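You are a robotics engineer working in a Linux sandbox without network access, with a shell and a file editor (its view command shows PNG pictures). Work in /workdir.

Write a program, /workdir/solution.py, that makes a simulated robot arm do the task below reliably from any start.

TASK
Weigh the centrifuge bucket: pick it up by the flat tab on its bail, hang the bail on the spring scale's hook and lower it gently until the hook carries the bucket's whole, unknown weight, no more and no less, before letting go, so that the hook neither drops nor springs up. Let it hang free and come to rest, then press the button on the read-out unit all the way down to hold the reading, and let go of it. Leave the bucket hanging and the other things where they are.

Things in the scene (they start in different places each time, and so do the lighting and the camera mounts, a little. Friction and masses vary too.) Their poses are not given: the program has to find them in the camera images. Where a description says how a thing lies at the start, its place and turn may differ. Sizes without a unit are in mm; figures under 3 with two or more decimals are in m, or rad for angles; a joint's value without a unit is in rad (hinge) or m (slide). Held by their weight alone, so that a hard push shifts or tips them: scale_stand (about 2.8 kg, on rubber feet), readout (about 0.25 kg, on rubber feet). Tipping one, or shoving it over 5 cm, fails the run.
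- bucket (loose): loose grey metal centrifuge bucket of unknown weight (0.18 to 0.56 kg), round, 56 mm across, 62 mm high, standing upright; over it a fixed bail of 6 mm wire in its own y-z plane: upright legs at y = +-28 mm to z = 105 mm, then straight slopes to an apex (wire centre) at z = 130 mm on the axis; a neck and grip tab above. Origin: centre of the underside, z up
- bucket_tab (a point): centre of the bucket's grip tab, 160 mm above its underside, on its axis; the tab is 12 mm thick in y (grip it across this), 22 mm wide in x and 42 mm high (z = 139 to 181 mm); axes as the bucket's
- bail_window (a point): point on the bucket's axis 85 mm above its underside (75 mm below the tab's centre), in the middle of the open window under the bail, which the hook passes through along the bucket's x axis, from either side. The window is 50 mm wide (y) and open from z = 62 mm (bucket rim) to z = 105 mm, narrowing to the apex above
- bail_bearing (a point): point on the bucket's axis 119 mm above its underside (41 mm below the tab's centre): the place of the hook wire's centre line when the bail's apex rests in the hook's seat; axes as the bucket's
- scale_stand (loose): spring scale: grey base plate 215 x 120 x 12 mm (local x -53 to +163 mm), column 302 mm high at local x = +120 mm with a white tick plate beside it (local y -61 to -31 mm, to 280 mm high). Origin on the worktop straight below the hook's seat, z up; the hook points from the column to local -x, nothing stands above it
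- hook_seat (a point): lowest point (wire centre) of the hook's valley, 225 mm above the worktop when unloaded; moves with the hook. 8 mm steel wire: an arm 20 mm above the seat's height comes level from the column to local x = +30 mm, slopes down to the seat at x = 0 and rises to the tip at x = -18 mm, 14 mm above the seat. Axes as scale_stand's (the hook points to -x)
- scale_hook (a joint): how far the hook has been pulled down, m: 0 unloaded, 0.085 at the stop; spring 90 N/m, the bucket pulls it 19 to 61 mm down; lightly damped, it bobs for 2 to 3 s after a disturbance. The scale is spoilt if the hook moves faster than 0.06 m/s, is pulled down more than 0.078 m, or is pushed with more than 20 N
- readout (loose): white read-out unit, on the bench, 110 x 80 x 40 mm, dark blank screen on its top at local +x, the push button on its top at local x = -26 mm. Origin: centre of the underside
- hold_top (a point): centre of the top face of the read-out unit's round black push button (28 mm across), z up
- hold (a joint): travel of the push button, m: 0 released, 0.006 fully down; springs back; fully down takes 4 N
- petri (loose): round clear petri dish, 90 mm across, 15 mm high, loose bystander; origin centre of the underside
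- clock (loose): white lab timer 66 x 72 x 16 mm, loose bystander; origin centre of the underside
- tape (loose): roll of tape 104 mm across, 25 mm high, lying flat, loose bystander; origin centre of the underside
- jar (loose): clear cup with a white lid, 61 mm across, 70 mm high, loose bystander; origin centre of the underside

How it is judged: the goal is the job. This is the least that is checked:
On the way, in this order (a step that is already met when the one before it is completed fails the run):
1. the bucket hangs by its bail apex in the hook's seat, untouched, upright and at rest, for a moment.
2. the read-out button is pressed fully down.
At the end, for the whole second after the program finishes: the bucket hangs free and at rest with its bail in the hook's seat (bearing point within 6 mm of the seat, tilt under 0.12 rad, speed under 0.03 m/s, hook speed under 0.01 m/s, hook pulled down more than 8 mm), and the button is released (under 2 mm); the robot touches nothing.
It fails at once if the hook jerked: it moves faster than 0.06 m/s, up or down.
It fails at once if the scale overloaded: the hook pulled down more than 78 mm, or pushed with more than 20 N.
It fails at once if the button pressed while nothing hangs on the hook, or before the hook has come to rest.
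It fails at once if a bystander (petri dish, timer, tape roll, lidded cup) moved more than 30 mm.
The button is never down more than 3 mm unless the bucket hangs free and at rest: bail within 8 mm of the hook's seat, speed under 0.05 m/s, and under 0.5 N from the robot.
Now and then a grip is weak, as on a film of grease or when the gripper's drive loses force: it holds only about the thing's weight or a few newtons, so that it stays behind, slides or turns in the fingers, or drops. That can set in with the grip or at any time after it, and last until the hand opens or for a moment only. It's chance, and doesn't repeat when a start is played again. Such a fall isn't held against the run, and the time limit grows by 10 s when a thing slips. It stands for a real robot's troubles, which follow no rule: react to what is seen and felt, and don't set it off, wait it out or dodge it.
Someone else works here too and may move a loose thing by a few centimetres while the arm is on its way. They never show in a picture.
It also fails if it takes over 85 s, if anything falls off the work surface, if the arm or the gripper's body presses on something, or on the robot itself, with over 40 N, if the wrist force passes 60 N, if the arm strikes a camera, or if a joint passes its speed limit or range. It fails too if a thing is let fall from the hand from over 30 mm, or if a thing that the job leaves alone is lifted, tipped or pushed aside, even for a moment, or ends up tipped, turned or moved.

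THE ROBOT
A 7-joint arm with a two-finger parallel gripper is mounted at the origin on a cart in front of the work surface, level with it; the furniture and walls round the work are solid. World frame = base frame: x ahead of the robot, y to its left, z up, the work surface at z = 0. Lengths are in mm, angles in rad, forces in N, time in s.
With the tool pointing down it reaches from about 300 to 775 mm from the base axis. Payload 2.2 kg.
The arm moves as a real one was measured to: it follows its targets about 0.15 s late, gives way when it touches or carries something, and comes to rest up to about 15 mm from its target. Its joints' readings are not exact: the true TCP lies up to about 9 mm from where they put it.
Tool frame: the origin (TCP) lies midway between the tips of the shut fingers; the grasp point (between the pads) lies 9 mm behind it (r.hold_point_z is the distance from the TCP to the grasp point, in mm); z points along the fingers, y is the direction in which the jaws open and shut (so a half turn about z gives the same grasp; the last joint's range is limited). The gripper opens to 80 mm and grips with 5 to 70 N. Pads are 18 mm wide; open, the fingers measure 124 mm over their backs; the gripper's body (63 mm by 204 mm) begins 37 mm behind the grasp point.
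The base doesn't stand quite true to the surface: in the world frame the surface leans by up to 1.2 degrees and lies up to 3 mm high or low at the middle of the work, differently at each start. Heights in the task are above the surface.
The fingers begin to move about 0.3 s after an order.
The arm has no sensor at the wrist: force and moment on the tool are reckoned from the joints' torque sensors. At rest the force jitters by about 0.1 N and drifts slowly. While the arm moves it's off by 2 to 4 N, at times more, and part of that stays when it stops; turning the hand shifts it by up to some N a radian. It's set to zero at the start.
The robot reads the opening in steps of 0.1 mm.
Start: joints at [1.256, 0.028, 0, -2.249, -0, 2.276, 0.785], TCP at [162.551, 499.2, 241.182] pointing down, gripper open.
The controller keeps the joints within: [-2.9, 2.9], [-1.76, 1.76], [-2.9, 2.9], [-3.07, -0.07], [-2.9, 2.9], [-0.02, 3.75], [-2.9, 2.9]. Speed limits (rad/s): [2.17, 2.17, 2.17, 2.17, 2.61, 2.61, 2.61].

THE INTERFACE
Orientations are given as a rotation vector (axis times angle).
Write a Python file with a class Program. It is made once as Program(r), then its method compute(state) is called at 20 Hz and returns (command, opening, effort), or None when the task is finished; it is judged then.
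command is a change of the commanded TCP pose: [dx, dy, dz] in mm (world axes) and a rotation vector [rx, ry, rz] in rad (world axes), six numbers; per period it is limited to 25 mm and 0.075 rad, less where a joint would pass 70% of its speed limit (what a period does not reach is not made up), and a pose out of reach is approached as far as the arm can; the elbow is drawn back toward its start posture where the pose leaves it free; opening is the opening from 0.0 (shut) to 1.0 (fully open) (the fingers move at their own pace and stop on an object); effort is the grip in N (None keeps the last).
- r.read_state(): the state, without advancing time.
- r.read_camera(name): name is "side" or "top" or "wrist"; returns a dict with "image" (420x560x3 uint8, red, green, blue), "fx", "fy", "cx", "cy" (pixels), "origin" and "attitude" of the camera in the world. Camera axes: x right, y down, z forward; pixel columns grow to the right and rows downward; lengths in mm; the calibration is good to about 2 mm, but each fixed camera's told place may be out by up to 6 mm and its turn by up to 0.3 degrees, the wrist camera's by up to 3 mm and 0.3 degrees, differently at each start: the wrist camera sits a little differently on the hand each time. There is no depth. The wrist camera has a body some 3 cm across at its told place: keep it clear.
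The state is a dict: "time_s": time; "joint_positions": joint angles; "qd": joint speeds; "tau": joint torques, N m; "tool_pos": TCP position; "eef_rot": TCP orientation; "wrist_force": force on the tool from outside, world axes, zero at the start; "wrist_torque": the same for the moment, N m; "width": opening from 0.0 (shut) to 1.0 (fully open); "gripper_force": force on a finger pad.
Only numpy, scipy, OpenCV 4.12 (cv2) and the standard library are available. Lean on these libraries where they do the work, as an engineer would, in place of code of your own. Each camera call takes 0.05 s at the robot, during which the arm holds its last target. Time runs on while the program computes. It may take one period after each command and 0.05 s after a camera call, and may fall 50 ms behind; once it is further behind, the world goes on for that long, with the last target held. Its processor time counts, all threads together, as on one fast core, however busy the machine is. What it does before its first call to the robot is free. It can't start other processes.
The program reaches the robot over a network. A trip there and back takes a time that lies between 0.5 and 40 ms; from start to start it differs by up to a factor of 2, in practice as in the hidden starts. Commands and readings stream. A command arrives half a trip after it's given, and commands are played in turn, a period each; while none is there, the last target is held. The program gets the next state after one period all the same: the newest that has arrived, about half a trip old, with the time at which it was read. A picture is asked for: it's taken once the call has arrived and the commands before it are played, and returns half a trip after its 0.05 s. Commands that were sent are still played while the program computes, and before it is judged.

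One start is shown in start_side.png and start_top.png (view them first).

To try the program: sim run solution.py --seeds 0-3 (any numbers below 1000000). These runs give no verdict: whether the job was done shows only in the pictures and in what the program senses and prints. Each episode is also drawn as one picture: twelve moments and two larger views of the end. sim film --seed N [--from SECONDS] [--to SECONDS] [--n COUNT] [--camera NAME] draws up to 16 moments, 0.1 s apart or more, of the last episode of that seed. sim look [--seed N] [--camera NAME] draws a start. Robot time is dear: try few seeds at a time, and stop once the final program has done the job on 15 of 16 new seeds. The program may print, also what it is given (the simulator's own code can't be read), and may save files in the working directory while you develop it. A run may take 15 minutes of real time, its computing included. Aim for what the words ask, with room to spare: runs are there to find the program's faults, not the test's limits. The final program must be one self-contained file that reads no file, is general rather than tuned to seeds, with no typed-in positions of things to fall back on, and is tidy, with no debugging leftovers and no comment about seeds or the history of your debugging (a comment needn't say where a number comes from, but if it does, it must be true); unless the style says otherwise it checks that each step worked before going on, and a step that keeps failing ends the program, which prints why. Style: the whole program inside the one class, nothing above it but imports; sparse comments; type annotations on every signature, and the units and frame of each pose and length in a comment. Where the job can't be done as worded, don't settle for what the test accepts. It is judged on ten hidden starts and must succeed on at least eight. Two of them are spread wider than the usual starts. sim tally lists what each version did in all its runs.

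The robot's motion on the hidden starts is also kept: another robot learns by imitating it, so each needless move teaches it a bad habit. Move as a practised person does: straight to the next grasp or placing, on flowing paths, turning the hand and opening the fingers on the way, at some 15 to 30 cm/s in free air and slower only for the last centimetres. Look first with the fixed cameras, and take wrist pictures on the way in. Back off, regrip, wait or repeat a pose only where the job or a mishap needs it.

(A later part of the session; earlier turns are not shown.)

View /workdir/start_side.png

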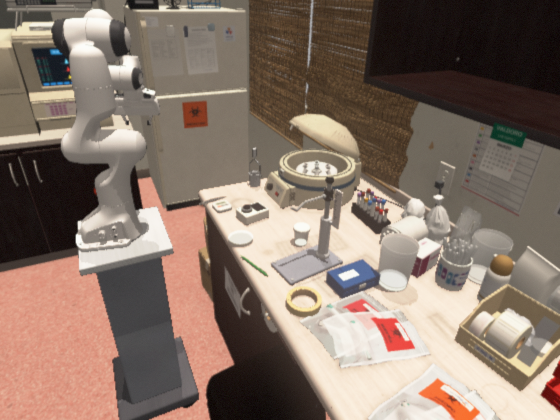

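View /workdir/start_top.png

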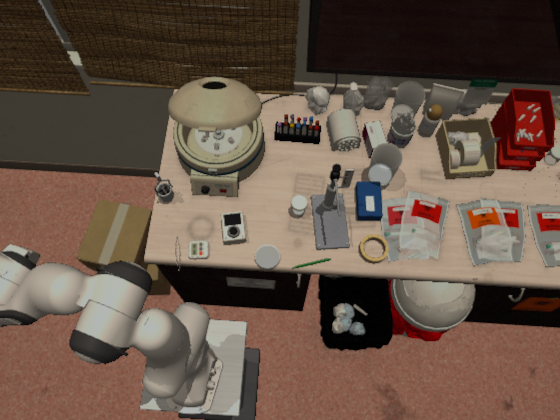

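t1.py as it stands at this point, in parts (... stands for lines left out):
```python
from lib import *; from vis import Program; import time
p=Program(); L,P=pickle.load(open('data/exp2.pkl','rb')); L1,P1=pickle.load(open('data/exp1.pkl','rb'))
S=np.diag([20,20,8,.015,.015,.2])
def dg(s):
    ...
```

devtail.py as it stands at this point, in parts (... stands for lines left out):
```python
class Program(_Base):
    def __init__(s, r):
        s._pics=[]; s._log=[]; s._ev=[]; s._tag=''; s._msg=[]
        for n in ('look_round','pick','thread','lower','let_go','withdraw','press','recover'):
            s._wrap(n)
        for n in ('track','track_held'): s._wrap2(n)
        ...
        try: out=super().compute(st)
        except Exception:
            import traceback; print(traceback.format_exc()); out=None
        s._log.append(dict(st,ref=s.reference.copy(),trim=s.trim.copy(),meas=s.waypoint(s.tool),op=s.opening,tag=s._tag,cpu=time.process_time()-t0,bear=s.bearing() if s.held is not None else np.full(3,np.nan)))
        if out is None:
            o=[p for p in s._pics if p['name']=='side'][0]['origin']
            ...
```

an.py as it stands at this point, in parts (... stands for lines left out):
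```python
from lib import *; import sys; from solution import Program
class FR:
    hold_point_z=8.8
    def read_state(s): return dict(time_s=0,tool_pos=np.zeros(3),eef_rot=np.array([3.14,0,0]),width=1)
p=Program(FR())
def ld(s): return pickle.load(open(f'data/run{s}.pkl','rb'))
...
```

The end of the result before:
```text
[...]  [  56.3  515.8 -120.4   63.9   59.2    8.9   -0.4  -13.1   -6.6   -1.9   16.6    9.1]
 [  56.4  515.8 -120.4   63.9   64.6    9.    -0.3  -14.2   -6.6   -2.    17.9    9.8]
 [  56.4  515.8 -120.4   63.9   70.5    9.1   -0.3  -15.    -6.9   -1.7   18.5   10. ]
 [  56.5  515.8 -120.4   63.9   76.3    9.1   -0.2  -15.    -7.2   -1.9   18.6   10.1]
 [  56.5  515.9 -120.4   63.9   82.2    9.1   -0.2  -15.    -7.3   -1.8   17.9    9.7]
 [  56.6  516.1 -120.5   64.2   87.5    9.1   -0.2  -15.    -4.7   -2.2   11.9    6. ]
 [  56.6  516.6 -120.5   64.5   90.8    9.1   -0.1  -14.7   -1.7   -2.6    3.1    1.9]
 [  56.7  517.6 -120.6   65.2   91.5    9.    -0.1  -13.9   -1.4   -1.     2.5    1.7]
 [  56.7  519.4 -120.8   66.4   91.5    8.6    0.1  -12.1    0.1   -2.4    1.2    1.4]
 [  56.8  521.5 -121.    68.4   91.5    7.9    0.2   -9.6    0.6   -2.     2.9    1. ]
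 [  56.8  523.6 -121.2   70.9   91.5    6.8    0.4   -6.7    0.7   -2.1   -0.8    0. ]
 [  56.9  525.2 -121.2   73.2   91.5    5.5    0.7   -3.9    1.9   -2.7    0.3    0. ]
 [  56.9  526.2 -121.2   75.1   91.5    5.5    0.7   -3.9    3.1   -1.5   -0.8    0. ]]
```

```bash
cd /workdir; cat > t9.py <<'E'
from an import *
src=open('solution.py').read()
L,P,E,X=ld(0); L2,P2=pickle.load(open('data/exp2.pkl','rb'))
def mk(a):
    s=src.replace('wire(4, (-18, 0, 239)','wire({r}, (-18, 0, 239)'.format(**a)).replace('box((-52.5, 162.5), (-60, 60), (2, 12))','box((-{x}, 162.5), (-{w}, {w}), (2, {z}))'.format(**a))
    d={}; exec(s,d); return d['Program'](FR())
def dg(s,held):
    v=p.digest(s); v['screen'][340:]=0
    if held is not None: p.hide(v,'bucket',v['pose']@np.linalg.solve(X['mount'],held),4)
    return v
sets=[[dg(P[k],P[k]['held']) for k in range(24,38)],[dg(P2[k],None) for k in (5,6,7,8,10)]]
S=np.diag([20,20,8,.02,.02,.2]); T0=p.pose((590.5,-362,7),(0,0,.396))
a=dict(r=4,x=52.5,w=60,z=12)
def ev(a,out=False):
    p=mk(a); c=0
    for V in sets:
        T,q=run(p.fit(V,'hook',T0,T0,S,(8,5,3)))
        for v in V:
            J,g,s=p.edge_rows(v,'hook',T,4); c+=np.mean(s*np.exp(-g**2/.5))/len(V)
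        if out:
            print('joint',show(p,T),p.apply(T,(0,0,225)))
            for v in V: T1,q=run(p.fit([v],'hook',T,T,np.diag([5,5,4,.006,.006,.1]),(5,3))); print(show(p,T1),p.apply(T1,(0,0,225)),round(q,2))
    return c/2
for it in range(3):
    for k,st in dict(w=.3,r=.05,x=.5).items():
        c=[(ev(dict(a,**{k:a[k]+st*m})),a[k]+st*m) for m in (-2,-1,0,1,2)]; a[k]=round(max(c)[1],2)
    print(max(c)[0],a)
ev(a,True)
E
python3 t9.py
```

```text
0.48489555945531215 {'r': 3.9, 'x': 51.5, 'w': 60.3, 'z': 12}
0.4973481301382683 {'r': 3.8, 'x': 52.5, 'w': 60.0, 'z': 12}
0.5064821624935576 {'r': 3.7, 'x': 53.5, 'w': 59.7, 'z': 12}
joint [ 591.855 -361.086    5.996   -1.109    0.195    0.397] [ 591.605 -361.042  230.996]
[ 591.892 -361.179    5.768    0.384   -4.209    0.397] [ 591.978 -362.126  230.766] 0.88
[ 592.007 -361.353    5.978   -0.972   -0.665    0.395] [ 591.789 -361.502  230.978] 0.79
[ 591.887 -361.4      5.536   -0.512    0.957    0.396] [ 591.771 -361.185  230.536] 0.88
[ 591.855 -361.421    5.534   -1.052    1.937    0.397] [ 591.619 -360.985  230.534] 0.93
[ 591.87  -361.413    5.325   -1.789    1.72     0.4  ] [ 591.468 -361.026  230.324] 0.9
[ 591.77  -361.391    5.422   -0.499    2.135    0.398] [ 591.657 -360.911  230.421] 0.85
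[ 591.779 -361.283    5.721   -5.062    0.069    0.399] [ 590.641 -361.267  230.718] 0.74
[ 591.71  -361.097    5.824   -4.589   -2.697    0.395] [ 590.678 -361.704  230.821] 0.71
[ 591.444 -361.092    5.709   -8.106   -2.534    0.395] [ 589.62  -361.662  230.701] 0.56
[ 591.747 -360.918    5.846   -4.353   -2.201    0.396] [ 590.767 -361.413  230.843] 0.75
[ 591.645 -360.896    5.922   -3.953   -1.665    0.395] [ 590.755 -361.271  230.92 ] 0.77
[ 591.568 -360.968    5.948   -3.46    -1.204    0.395] [ 590.789 -361.239  230.946] 0.77
[ 591.796 -360.976    5.976   -4.355   -1.206    0.396] [ 590.816 -361.247  230.973] 0.75
[ 592.113 -360.887    6.117   -1.229    0.616    0.395] [ 591.836 -360.748  231.117] 0.69
joint [ 591.331 -361.818    5.398   -1.098    1.438    0.396] [ 591.084 -361.494  230.398]
[ 591.195 -362.269    5.018    1.154    2.216    0.395] [ 591.454 -361.77   230.018] 0.92
[ 591.207 -361.945    5.128   -1.551    1.582    0.396] [ 590.858 -361.589  230.127] 0.85
[ 591.433 -362.103    5.248   -2.085    2.348    0.398] [ 590.964 -361.575  230.247] 0.9
[ 591.455 -361.49     6.07    -7.453   -1.485    0.391] [ 589.778 -361.824  231.063] 0.74
[ 591.77  -361.209    5.889   -2.177    0.314    0.393] [ 591.28  -361.139  230.888] 0.75
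```

```bash
cd /workdir; python3 - <<'E'
s=open('solution.py').read()
a=s.index('    def __init__'); b=s.index('    # ---------------------------------------------------------------- geometry')
mid='''    def __init__(self, r: Any) -> None:
        cv2.setNumThreads(1)
        self.r = r
        self.shapes = self.build_shapes()
        self.script = self.job()
        self.opening, self.effort = 1.0, self.GRIP
        self.things: dict[str, np.ndarray] = {}  # poses in the world
        self.held = np.eye(4)  # the bucket in the tool frame
        self.strokes: list[list[np.ndarray]] = []  # waypoint changes still to come, per half period
        self.half_periods = 2  # how many of them the next command covers
        self.trail: deque[np.ndarray] = deque(maxlen=20)  # time and reference waypoint
        self.trim = np.zeros(6)  # added to the reference waypoint
        self.trimming, self.slack = True, 0.0  # slack: level error that is left alone, mm
        self.feel: list[tuple[float, float, float]] = []  # time, vertical force, worth of the sample
        self.last_shot = -1.0
        self.tool = self.pose(r.read_state()["tool_pos"])
        self.read(r.read_state())
        self.goal = self.waypoint(self.tool)
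        self.reference, self.sent = self.goal.copy(), self.tool.copy()

    def compute(self, state: dict) -> tuple[np.ndarray, float, float] | None:
        self.read(state)
        try:
            next(self.script)
        except StopIteration:
            return None
        except RuntimeError as reason:
            print(f"Stopped: {reason}")
            return None
        return self.steer(), self.opening, self.effort

    def read(self, state: dict) -> None:
        self.state, self.now, self.began = state, state["time_s"], time.process_time()
        # The force error changes with travel and stays put at rest, so only moving samples average it out.
        travel = np.linalg.norm(state["tool_pos"] - self.tool[:3, 3])
        self.feel.append((self.now, state["wrist_force"][2], min(1.0, travel / 1.5)))
        self.tool = self.pose(state["tool_pos"], state["eef_rot"])
        self.width = state["width"] * self.STROKE  # mm

    # ---------------------------------------------------------------- the job

    def job(self) -> Generator:
        self.lens = self.digest(self.r.read_camera("wrist"))
        self.mount = np.linalg.solve(self.tool, self.lens["pose"])  # the camera in the tool frame
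        yield from self.look_round(("stand", "readout", "bucket"))
        for _ in range(4):
            if (yield from self.pick()) and (yield from self.lift()) and (yield from self.thread()) and (yield from self.lower()):
                break
            yield from self.recover()
        else:
            raise RuntimeError("the bucket keeps slipping from the grip")
        yield from self.let_go()
        yield from self.watch()
        yield from self.reach_button()
        yield from self.press()

    def look_round(self, names: Sequence[str]) -> Generator:
        views = [self.with_edges(self.digest(self.r.read_camera(camera)), 1) for camera in ("top", "side")]
        for name in names:
            rough, fine, least = {  # turns to try (rad) and the score that counts as found
                "stand": ((0, np.pi), np.linspace(-0.12, 0.12, 7), 0.35),
                "readout": ((0,), np.linspace(-0.15, 0.15, 5), 0.35),
                "bucket": (np.arange(4) * np.pi / 4, np.arange(16) * np.pi / 16, 0.25),
            }[name]
            guesses = yield from self.propose(views[0], name)
            if name == "bucket":
                guesses = [guess for guess in guesses if np.linalg.norm(guess[:2, 3] - self.things["readout"][:2, 3]) > 55]
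            _, pose = yield from self.survey(views, name, guesses, rough, 18, 3)
            score, self.things[name] = yield from self.survey(views, name, [pose], fine, 15, 2.5)
            if score < least:
                raise RuntimeError(f"the fixed cameras do not show the {name}")

    def grasp_waypoint(self, above: float, yaw: float) -> np.ndarray:
        # `above` mm over the grasp; of the bucket's two like sides, the one that is nearer to `yaw`.
        if np.cos(self.yaw_of(self.things["bucket"]) - yaw) < 0:
            self.things["bucket"] = self.things["bucket"] @ self.pose((0, 0, 0), (0, 0, np.pi))
        height = self.GRIP_HEIGHT - self.r.hold_point_z + above
        return self.waypoint(self.things["bucket"] @ self.pose((0, 0, height), (np.pi, 0, 0)))

    def pick(self) -> Generator[None, None, bool]:
        self.opening, self.effort = self.AJAR / self.STROKE, self.GRIP
        above, sightings, misses = 72.0, 0, 0
        self.glide(self.grasp_waypoint(above, (self.goal[5] + self.yaw_of(self.things["stand"])) / 2), self.TRAVEL)
        began = self.now
        while above or self.remaining() > 0.45:
            yield
            if not self.due(0.3) or not (self.in_view("bucket", (0, 0, 90)) or self.remaining() == 0):
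                continue
            view = yield from self.shoot()
            if (yield from self.track("bucket", view, sightings == 0)):
                sightings += 1
                self.amend(self.grasp_waypoint(above, self.goal[5]))
            else:
                sightings, misses = 0, misses + 1
                if misses > 6:
                    raise RuntimeError("the wrist camera does not show the bucket")
            if above and sightings and self.within(28, 0.25):
                above = 0.0
                self.glide(self.grasp_waypoint(above, self.goal[5]), 55)
        yield from self.until(lambda: self.remaining() < 0.2, 1.0)
        self.opening = 0.0
        yield from self.until(lambda: self.remaining() == 0, 1.0)
        self.tare = self.mean_force(began)
        yield from self.until(lambda: self.width < 13, 2.0)
        yield from self.wait(0.1)
        self.home = self.things["bucket"]
        self.held = np.linalg.solve(self.tool, self.home)
        if not 10 < self.width < 13:
            return False
        self.glide(self.goal + (0, 0, 95, 0, 0, 0), 85)
        return True

    def lift(self) -> Generator[None, None, bool]:
        # Checks that the bucket comes along while it is still low enough to be set straight down again.
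        grasped = self.held
        while self.tool[2, 3] < self.home[2, 3] + self.GRIP_HEIGHT + 25:
            if self.due(0.25):
                yield from self.track_held((yield from self.shoot()))
            if self.width < 10 or abs(self.held[2, 3] - grasped[2, 3]) > 4 or self.held[:3, 2] @ grasped[:3, 2] < np.cos(0.08):
                return False
            yield
        self.lifted = self.now
        return True

    def hook_waypoint(self, x: float, z: float) -> np.ndarray:
        # The bucket upright with its bearing point at x, z (mm) from the unloaded seat, in the stand's axes.
        bucket = self.things["stand"] @ self.pose((x, 0, self.SEAT + z - self.BEARING[2]))
        return self.waypoint(bucket @ np.linalg.inv(self.held))

    def bearing(self) -> np.ndarray:
        # mm from the unloaded seat, in the stand's axes
        return self.apply(np.linalg.solve(self.things["stand"], self.tool @ self.held), self.BEARING) - (0, 0, self.SEAT)

    def secure(self) -> bool:
        tab_top = self.apply(self.held, (0, 0, 181))  # mm, tool frame
        return bool(self.width > 10 and tab_top[2] < -12 and -self.held[2, 2] > np.cos(0.25))

    def look_at_hook(self, wide: bool) -> Generator[None, None, bool]:
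        view = yield from self.shoot()
        yield from self.track_held(self.hidden_by(view, "hook", self.things["stand"], 1))
        bucket = view["pose"] @ np.linalg.solve(self.mount, self.held)
        return (yield from self.track("stand", self.hidden_by(view, "bucket", bucket, 4), wide))

    def thread(self) -> Generator[None, None, bool]:
        # A bucket that stands beside the hook swings wider, to come at the tip from the front.
        x = -78 - float(np.clip(self.bearing()[0] + 50, 0, 40))
        self.glide(self.hook_waypoint(x, self.THREAD_GAP), self.TRAVEL)
        sightings, misses = 0, 0
        while x or self.remaining() > 0.35:
            yield
            if not self.secure():
                return False
            near = self.in_view("stand", (-50, 0, 12)) and self.within(120, 0.6) or self.remaining() == 0
            if not self.due(0.3 if near else 0.7):
                continue
            if not near:
                yield from self.track_held((yield from self.shoot()))
            elif (yield from self.look_at_hook(sightings == 0)):
                sightings += self.in_view("stand", self.TIP)
                x = max(x, -78.0) if abs(self.bearing()[1]) < 60 else x
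            else:
                sightings, misses = 0, misses + 1
                if misses > 6:
                    raise RuntimeError("the wrist camera does not show the hook")
            self.amend(self.hook_waypoint(x, self.THREAD_GAP))
            if x and sightings and self.within(16, 0.12):
                x = 0.0
                self.glide(self.hook_waypoint(x, self.THREAD_GAP), 55)
        return True

    def lower(self) -> Generator[None, None, bool]:
        weight = self.tare - self.mean_force(self.lifted)
        self.pull = float(np.clip(weight / self.SPRING, 19.5, 61))  # mm
        self.glide(self.hook_waypoint(0, -self.pull), self.LOWERING, 0.08)
        while self.remaining():
            yield
            if self.width < 10:
                return False
            self.slack = 0.5 if self.bearing()[2] < 0 else 0.0
            if self.due(0.35) and self.bearing()[2] > 6:
                yield from self.look_at_hook(False)
                self.amend(self.hook_waypoint(0, -self.pull), 0.5)
        self.effort = 5.0
        yield from self.wait(0.15)
        return True

    def let_go(self) -> Generator:
        # The pads ease off, so that what little load they still carry slides over to the hook.
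        self.trimming = False
        gap, rate = self.width - 0.17, 0.0  # mm, mm/s
        forces: deque[float] = deque(maxlen=5)
        while gap < self.width + 1 and gap < 13.6:
            forces.append(self.state["gripper_force"])
            wanted = max(0.75 * forces[-1], 0.6)  # N/s
            falling = (forces[0] - forces[-1]) / (4 * self.PERIOD)
            if forces[-1] < 0.12:
                rate = min(rate * 1.4, 3.0)
            elif forces[-1] < 4.5 and falling < 0.6 * wanted:
                rate = min(rate * 1.17, 0.8)
            else:
                rate = max(rate * 0.85, wanted / self.PAD_SPRING)
            gap += rate * self.PERIOD
            self.opening = gap / self.STROKE
            yield
        self.opening = self.AJAR / self.STROKE

    def watch(self) -> Generator:
        # Waits, with the fingers opening, until the bucket hangs in the seat and keeps still.
        places: deque[np.ndarray] = deque(maxlen=5)
        hook = self.things["stand"] @ self.pose((0, 0, -self.pull))
        end = self.now + 12
        while len(places) < places.maxlen or np.ptp(places, axis=0).max() > 1.5 or self.width < self.AJAR - 10:
            if self.now > end:
                raise RuntimeError("the bucket does not come to rest on the hook")
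            view = yield from self.shoot()
            if (yield from self.track_held(self.hidden_by(view, "hook", hook, 1))):
                places.append(self.apply(self.tool @ self.held, (0, 0, 45)))
        x, y, z = self.bearing()
        if np.hypot(x, y) > 6 or not -72 < z < -10:
            raise RuntimeError("the bail does not rest in the hook's seat")

    def clearance(self, point: np.ndarray) -> float:
        # Level gap (mm) between the hand at a waypoint and the scale with the bucket on it, both taken as discs.
        hand = self.apply(self.tool_pose(point), [(0, -72, 0), (0, 0, 0), (0, 72, 0), self.mount[:3, 3]])
        scale = self.apply(self.things["stand"], [(0, 0, 150), (60, 0, 150), (120, 0, 150), (120, -46, 150)])
        gaps = np.linalg.norm(hand[:, None, :2] - scale[:, :2], axis=2)
        return float(np.min(gaps - np.array([[42], [56], [42], [22]]) - (38, 8, 22, 18)))

    def button_waypoint(self, above: float) -> np.ndarray:
        # `above` mm over the button, with the hand turned no more than it takes to keep clear of the scale.
        place = self.apply(self.things["readout"], self.BUTTON) + (0, 0, above)
        options = [np.r_[place, 0, 0, self.goal[5] + turn] for turn in np.linspace(-1.6, 1.6, 33)]
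        return max(options, key=lambda point: min(self.clearance(point), 28) - 3 * abs(point[5] - self.goal[5]))

    def reach_button(self) -> Generator:
        self.trimming, self.slack = True, 0.0
        stand = self.things["stand"]
        tab_top = self.apply(self.tool @ self.held, (0, 0, 181))[2]
        self.glide(np.r_[self.apply(stand, (-22, 0, 290)), 0, 0, self.goal[5]], 105)
        yield from self.until(lambda: self.reference[2] > tab_top and self.remaining() < 0.3, 2.0)
        above = self.goal[2] - self.BUTTON[2]
        self.glide(self.button_waypoint(above), self.TRAVEL)
        sightings, misses, descending = 0, 0, False
        while not descending or self.remaining() > 0.45:
            yield
            if self.tool[2, 3] > tab_top + 10 or descending:
                self.opening, self.effort = 0.0, self.GRIP
            if self.due(0.35) and (self.in_view("readout", self.BUTTON) or self.remaining() == 0):
                view = yield from self.shoot()
                if (yield from self.track("readout", view, sightings == 0)):
                    sightings += 1
                    self.amend(self.button_waypoint(above))
                else:
                    sightings, misses = 0, misses + 1
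                    if misses > 6:
                        raise RuntimeError("the wrist camera does not show the read-out unit")
            clear = self.clearance(self.reference) > min(20, self.clearance(self.goal) - 3)
            if not descending and sightings and clear and self.remaining() < 0.9:
                descending, above = True, 12.0
                self.glide(self.button_waypoint(above), 160)

    def press(self) -> Generator:
        yield from self.until(lambda: self.remaining() < 0.2, 1.0)
        rest = self.mean_force(self.now - 1.5)
        top = self.apply(self.things["readout"], self.BUTTON)
        self.glide(self.goal - (0, 0, 42, 0, 0, 0), 18, 0.08)
        while np.median([force for _, force, _ in self.feel[-3:]]) < rest + 6.5:
            if not self.remaining():
                raise RuntimeError("the button gives no resistance")
            self.trimming = self.tool[2, 3] > top[2] + 2
            yield
        self.halt()
        yield from self.wait(0.35)
        miss = self.tool[:3, 3] - top
        pressed = self.state["wrist_force"][2] > rest + 6 and np.hypot(*miss[:2]) < 8 and miss[2] < 1
        self.glide(np.r_[top + (0, 0, 40), self.goal[3:]], 85)
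        yield from self.wait(self.remaining() + 0.25)
        if not pressed:
            raise RuntimeError("the button did not go all the way down")

    def recover(self) -> Generator:
        self.halt()
        if self.width > 10:
            self.glide(self.waypoint(self.home @ np.linalg.inv(self.held)), 60)
            yield from self.wait(self.remaining() + 0.1)
        self.opening = self.AJAR / self.STROKE
        yield from self.until(lambda: self.width > 35, 1.5)

    def mean_force(self, since: float) -> float:
        _, force, worth = np.array([sample for sample in self.feel if sample[0] >= since]).T
        return float(np.average(force, weights=worth + 1e-3))

    # ---------------------------------------------------------------- motion

    def waypoint(self, pose: np.ndarray) -> np.ndarray:
        tilt = np.array([pose[1, 2], -pose[0, 2], 0.0])
        tilt /= np.sinc(np.arcsin(min(np.linalg.norm(tilt), 1.0)) / np.pi)
        yaw = self.yaw_of(self.pose((0, 0, 0), -tilt) @ pose)
        return np.r_[pose[:3, 3], tilt[:2], (yaw + 2.6) % (2 * np.pi) - 2.6]

    def tool_pose(self, point: np.ndarray) -> np.ndarray:
        return self.pose(point[:3], (*point[3:5], 0)) @ self.pose((0, 0, 0), (0, 0, point[5])) @ np.diag([1.0, -1, -1, 1])

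    def glide(self, point: np.ndarray, speed: float, ramp: float = 0.35, least: float = 0.4) -> None:
        # Strokes add up, so one begun before the last has ended rounds the corner between them.
        # speed: mean, mm/s; ramp: share of the time spent speeding up; least: shortest time, s
        change = point - self.goal
        seconds = max(np.linalg.norm(change[:3]) / speed, np.linalg.norm(change[3:]) / self.TURNING, least)
        count = round(2 * seconds / self.PERIOD)
        phase = (np.arange(count) + 0.5) / count
        pace = np.sin(np.pi / 2 * np.minimum(np.minimum(phase, 1 - phase) / ramp, 1)) ** 1.5
        self.strokes.append(list(np.outer(pace / pace.sum(), change)))
        self.goal = point.copy()

    def amend(self, point: np.ndarray, seconds: float = 1.0) -> None:
        self.glide(point, 70, least=float(np.clip(self.remaining(), 0.3, seconds)))

    def halt(self) -> None:
        step = sum((stroke[0] for stroke in self.strokes), np.zeros(6))
        self.strokes = [[step * share for share in np.linspace(0.9, 0.1, 6)]]
        self.goal = self.reference + sum(self.strokes[0])

    def remaining(self) -> float:
        return max(map(len, self.strokes), default=0) * self.PERIOD / 2

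    def within(self, distance: float, turn: float) -> bool:
        left = self.goal - self.reference
        return bool(np.linalg.norm(left[:3]) < distance and abs(left[5]) < turn)

    def steer(self) -> np.ndarray:
        count, self.half_periods = self.half_periods, 2
        self.reference = self.reference + sum(step for stroke in self.strokes for step in stroke[:count])
        self.strokes = [stroke[count:] for stroke in self.strokes if len(stroke) > count]
        self.trail.append(np.r_[self.now, self.reference])
        if self.trimming:
            self.update_trim()
        target = self.tool_pose(self.reference + self.trim)
        command = np.r_[target[:3, 3] - self.sent[:3, 3], self.turn_of(target @ np.linalg.inv(self.sent))]
        command /= max(1.0, np.linalg.norm(command[:3]) / 22, np.linalg.norm(command[3:]) / 0.068)
        self.sent[:3, :3] = self.pose((0, 0, 0), command[3:])[:3, :3] @ self.sent[:3, :3]
        self.sent[:3, 3] += command[:3]
        return command

    def update_trim(self) -> None:
        # Friction and load pull the arm off its target; an integrator trims that away.
        # At speed the error along the path is mostly lag and is left alone.
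        trail = np.array(self.trail)
        expected = np.array([np.interp(self.now - self.LAG, trail[:, 0], column) for column in trail[:, 1:].T])
        error, ahead = expected - self.waypoint(self.tool), self.reference - expected
        error[:3] -= ahead[:3] * (error[:3] @ ahead[:3]) / (ahead[:3] @ ahead[:3] + 15**2)
        error[:2] *= max(0.0, 1 - self.slack / (np.linalg.norm(error[:2]) + 1e-9))
        error[5] /= 1 + (ahead[5] / 0.04) ** 2
        limit = np.array([15, 15, 15, 0.05, 0.05, 0.05])
        self.trim = np.clip(self.trim + error * (2.8, 2.8, 2.8, 2.0, 2.0, 2.0) * self.PERIOD, -limit, limit)

    def wait(self, seconds: float) -> Generator:
        for _ in range(round(seconds / self.PERIOD)):
            yield

    def until(self, done: Callable[[], bool], seconds: float) -> Generator:
        end = self.now + seconds
        while not done() and self.now < end:
            yield

    def breathe(self) -> Generator:
        # Long computations give way to the next command while the arm moves.
        if self.strokes and time.process_time() - self.began > 0.03:
            yield

    # ---------------------------------------------------------------- wrist camera

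    def due(self, interval: float) -> bool:
        return self.now >= self.last_shot + interval

    def in_view(self, name: str, point: Sequence[float]) -> bool:
        # point: mm in the thing's frame
        (u, v), _ = self.project(dict(self.lens, pose=self.tool @ self.mount), self.things[name], point)
        return bool(50 < u < 510 and 15 < v < 330)

    def shoot(self) -> Generator[None, None, dict]:
        # A picture holds the arm's target for a period; the commands on either side make up for that.
        self.half_periods = 3
        yield
        self.half_periods, self.last_shot = 3, self.now
        shot = self.r.read_camera("wrist")
        self.read(self.r.read_state())
        view = self.digest(shot)
        view["screen"][self.FINGER_ROW:] = 0
        return view

    def hidden_by(self, view: dict, name: str, pose: np.ndarray, layers: int) -> dict:
        screen = view["screen"].copy()
        for layer in self.shapes[name][layers - 1::-1]:
            for part in layer:
                pixels, depth = self.project(view, pose, part)
                patch = cv2.convexHull(np.rint(pixels).astype(np.int32))
                cv2.fillConvexPoly(screen, patch, float(depth.mean()))
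                cv2.polylines(screen, [patch], True, float(depth.mean()), 5)
        return dict(view, screen=np.minimum(screen, view["screen"]))

    @staticmethod
    def spread(sigmas: Sequence[float], pivot: float) -> np.ndarray:
        # Doubt about a pose (mm and rad, its own axes), with the tilts taken about a point `pivot` mm up its z axis.
        lever = np.eye(6)
        lever[0, 4], lever[1, 3] = -pivot, pivot
        return lever @ np.diag(sigmas)

    def track(self, name: str, view: dict, wide: bool) -> Generator[None, None, bool]:
        # Updates the thing's pose from a wrist picture, searching widely if it is not where it was.
        shape = "hook" if name == "stand" else name
        pose = self.things[name]
        spread = self.spread((5, 5, 4, 0.006, 0.006, 0.1), 0)
        if name == "stand" and self.bearing()[0] > -40 and abs(self.bearing()[1]) < 15 and not wide:
            # With the tip under the bail, the picture only tells the hook's sideways place.
            found, quality = yield from self.fit([view], shape, pose, pose, self.spread((0.01, 0.3, 0.01, 0.002, 1e-4, 0.003), self.SEAT), (5, 3))
            if quality > 0.5:
                self.things[name] = found
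            return quality > 0.5
        for search in (True,) if wide else (False, True):
            guess = pose
            if search:
                yaws = np.arange(-6, 6) * np.pi / 12 if name == "bucket" else np.linspace(-0.36, 0.36, 9)
                _, guess = yield from self.survey([self.with_edges(view, 4)], shape, [pose], yaws, 66, 3)
            _, guess = yield from self.survey([self.with_edges(view, 2)], shape, [guess], (-0.06, 0, 0.06) if search else (0,), 6, 0.75)
            found, quality = yield from self.fit([view], shape, guess, guess, spread, (8, 5, 3))
            if quality > 0.55:
                self.things[name] = found
                return True
        return False

    def track_held(self, view: dict) -> Generator[None, None, bool]:
        # Updates the bucket's pose in the tool frame, also trying poses it may have slid or turned to.
        view = dict(view, pose=self.mount)
        spread = self.spread((2, 1, 2, 0.01, 0.03, 0.02), self.GRIP_HEIGHT)
        found, quality = yield from self.fit([view], "bucket", self.held, self.held, spread, (6, 3))
        if quality < 0.65:
            guesses = [self.pose((0, 0, drop), (0, pitch, 0)) @ self.held for drop in (-4, 0, 4, 8, 13, 19, 26) for pitch in (-0.2, -0.1, 0, 0.1, 0.2)]
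            _, guess = yield from self.survey([self.with_edges(view, 2)], "bucket", guesses, (0,), 3, 1)
            other = yield from self.fit([view], "bucket", guess, guess, spread * 2, (8, 5, 3))
            found, quality = max((found, quality), other, key=lambda result: result[1])
        if quality > 0.5:
            self.held = found
        return quality > 0.5

'''
s=s[:a]+mid+s[b:]
s=s.replace('''    LOWERING = 22.0  # mm/s, with the hook loaded
''','''    TURNING = 0.75  # rad/s, mean
    LOWERING = 18.0  # mm/s, onto and with the hook
''').replace('''    GRIP = 40.0''','''    AJAR = 44.0  # mm, opening round the tab
    GRIP = 40.0''').replace('''    BUTTON = (-26.0, 0.0, 52.0)  # mm, read-out's frame
''','''    TIP = (-18.0, 0.0, 239.0)  # mm, stand's frame
    BUTTON = (-26.0, 0.0, 60.0)  # mm, read-out's frame
    FINGER_ROW = 340  # px, the fingers fill the wrist picture from here down
''')
s=s.replace('wire(4, (-18, 0, 239)','wire(3.75, (-18, 0, 239)').replace('box((-52.5, 162.5), (-60, 60), (2, 12))','box((-53, 163), (-59.8, 59.8), (2, 12))')
s=s.replace('screen = box((4, 48), (-30, 30), (40,))','screen = box((3, 47), (-30, 30), (40,))').replace('[[drum(-26, 0, 14, 52), screen], [drum(-26, 0, 22, 40, 44)], [box((-55, 55), (-40, 40), (2, 38))]]','[[drum(-26, 0, 14, 52, 58), screen], [drum(-26, 0, 22, 40, 50)], [box((-55, 55), (-40, 40), (2, 36.5))]]')
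open('solution.py','w').write(s)
s=open('devtail.py').read()
s=s.replace("('look_round','pick','thread','lower','let_go','withdraw','press','recover')","('look_round','pick','lift','thread','lower','let_go','watch','reach_button','press','recover')").replace("if s.held is not None else","if 'stand' in s.things else").replace("'hung',","")
open('devtail.py','w').write(s)
E
sed -i "s/tool_pos=np.zeros(3),/tool_pos=np.zeros(3),wrist_force=np.zeros(3),/" an.py
cat > summ.py <<'E'
from an import *
for s in sys.argv[1:]:
    L,P,E,X=ld(s); A=arr(L); t=A['time_s']; tag=A['tag']
    if 'watch' not in tag: print(s,'no hang'); continue
    S=X['things']['stand']
    b0=A['bear'][tag=='let_go'][0]; b1=A['bear'][tag=='let_go'][-1]
    W=[e for e in E if P[e[1]]['tag']=='watch']; Ts=[np.linalg.inv(S)@p.digest(P[e[1]])['pose']@np.linalg.inv(X['mount'])@e[4] for e in W]
    B=np.array([p.apply(T,(0,0,119))-(0,0,225) for T in Ts]); C=np.array([p.apply(T,(0,0,40)) for T in Ts])
    m=(tag=='lower')&(A['bear'][:,2]<1); v=np.gradient(A['tool_pos'],t,axis=0)
    k=np.nonzero(m)[0][0]
    pr=tag=='press'; i=np.argmin(np.where(pr,A['tool_pos'][:,2],1e9)); top=p.apply(X['things']['readout'],p.BUTTON)
    q={n:min([max(e[5]) for e in E if e[2]==n]+[1]) for n in ('bucket','held','stand','readout')}
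    print(s,'T %.1f pull %.1f'%(t[-1],X['pull']),'touch',A['bear'][k,:2].round(1),'vz %.0f'%-v[m,2].min(),'rel',b0.round(1),'hang',B[-5:].mean(0).round(1),'dz %.1f'%(B[-5:,2].mean()-b0[2]),'ptp',np.ptp(C[:5],axis=0).round(1),len(W),'tilt',(Ts[-1][:2,2]*1e3).round(0),'| btn',(A['tool_pos'][i]-top).round(1),'F %.0f'%A['wrist_force'][pr,2].max() if pr.any() else '','q',list(q.values()))
E
bash go.sh 0-3; python3 summ.py 0 1 2 3;  python3 an.py 1 >/dev/null
```

View /workdir/pics/z2.png

```text
seed 0: ran (28.2 s, 0.43 s of it while the program computed)
  peaks (forces smoothed over 0.04 s; joint_speed as a share of its limit): {'wrist_N': 15.42, 'joint_speed': 0.46}
  printed:
    ID 129206814 look_round@0.0 pick@0.0 lift@4.8 thread@5.6 lower@10.0 let_go@13.5 watch@20.0 reach_button@21.9 press@24.2 pull 35.90241255955455
seed 1: ran (27.08 s, 0.57 s of it while the program computed)
  peaks (forces smoothed over 0.04 s; joint_speed as a share of its limit): {'wrist_N': 16.75, 'joint_speed': 0.3}
  printed:
    ID 127746259 look_round@0.0 pick@0.0 lift@5.0 thread@5.7 lower@9.1 let_go@12.8 watch@18.8 reach_button@20.6 press@23.1 pull 38.6232546215554
seed 2: ran (27.42 s, 0.58 s of it while the program computed)
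  peaks (forces smoothed over 0.04 s; joint_speed as a share of its limit): {'wrist_N': 16.48, 'joint_speed': 0.36}; upsets: ['bucket was moved 19 mm at 3.4 s']
  printed:
    ID 129445612 look_round@0.0 pick@0.0 lift@4.9 thread@5.7 lower@9.2 let_go@13.1 watch@19.1 reach_button@21.4 press@23.6 pull 42.3832926268947
seed 3: ran (29.9 s, 0.7 s of it while the program computed)
  peaks (forces smoothed over 0.04 s; joint_speed as a share of its limit): {'wrist_N': 12.85, 'joint_speed': 0.4}; upsets: ['bucket was moved 25 mm at 2.3 s']
  printed:
    ID 129042217 look_round@0.0 pick@0.0 lift@5.0 thread@5.9 lower@10.4 let_go@14.1 watch@20.1 reach_button@23.5 press@25.8 pull 40.21339662290497
seed 0 drawn, picture: /workdir/pics/film_57_0.png
seed 1 drawn, picture: /workdir/pics/film_57_1.png
seed 2 drawn, picture: /workdir/pics/film_57_2.png
seed 3 drawn, picture: /workdir/pics/film_57_3.png
4 run
0 T 26.9 pull 35.9 touch [-1.1  1.1] vz 23 rel [  0.8   0.6 -35.7] hang [  2.4   0.8 -35.7] dz -0.0 ptp [3.8 3.7 0. ] 16 tilt [17. -6.] | btn [ 3.6 -1.  -0.7] F 17 q [0.76, 0.89, 0.69, 0.84]
1 T 25.8 pull 38.6 touch [-1.3  0.8] vz 22 rel [  0.4   0.6 -38.4] hang [  0.6   1.2 -39.9] dz -1.5 ptp [3.2 3.9 1.4] 15 tilt [10. -3.] | btn [ 3.6 -0.4 -1.8] F 17 q [0.9, 0.88, 0.64, 0.82]
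2 T 26.1 pull 42.4 touch [-1.4  0.9] vz 23 rel [  0.5   1.  -42.2] hang [  0.8   1.4 -34.5] dz 7.6 ptp [ 4.3  7.3 11.8] 17 tilt [ 2. 13.] | btn [ 4.1 -0.5  0.6] F 16 q [0.74, 0.51, 0.53, 0.74]
3 T 28.6 pull 40.2 touch [-0.8  2.1] vz 23 rel [  1.1   0.8 -40. ] hang [  1.9   1.1 -37.1] dz 2.8 ptp [2.7 3.4 4.1] 25 tilt [0. 5.] | btn [ 1.  -0.6 -3.6] F 10 q [0.88, 0.48, 0.66, 0.86]
```

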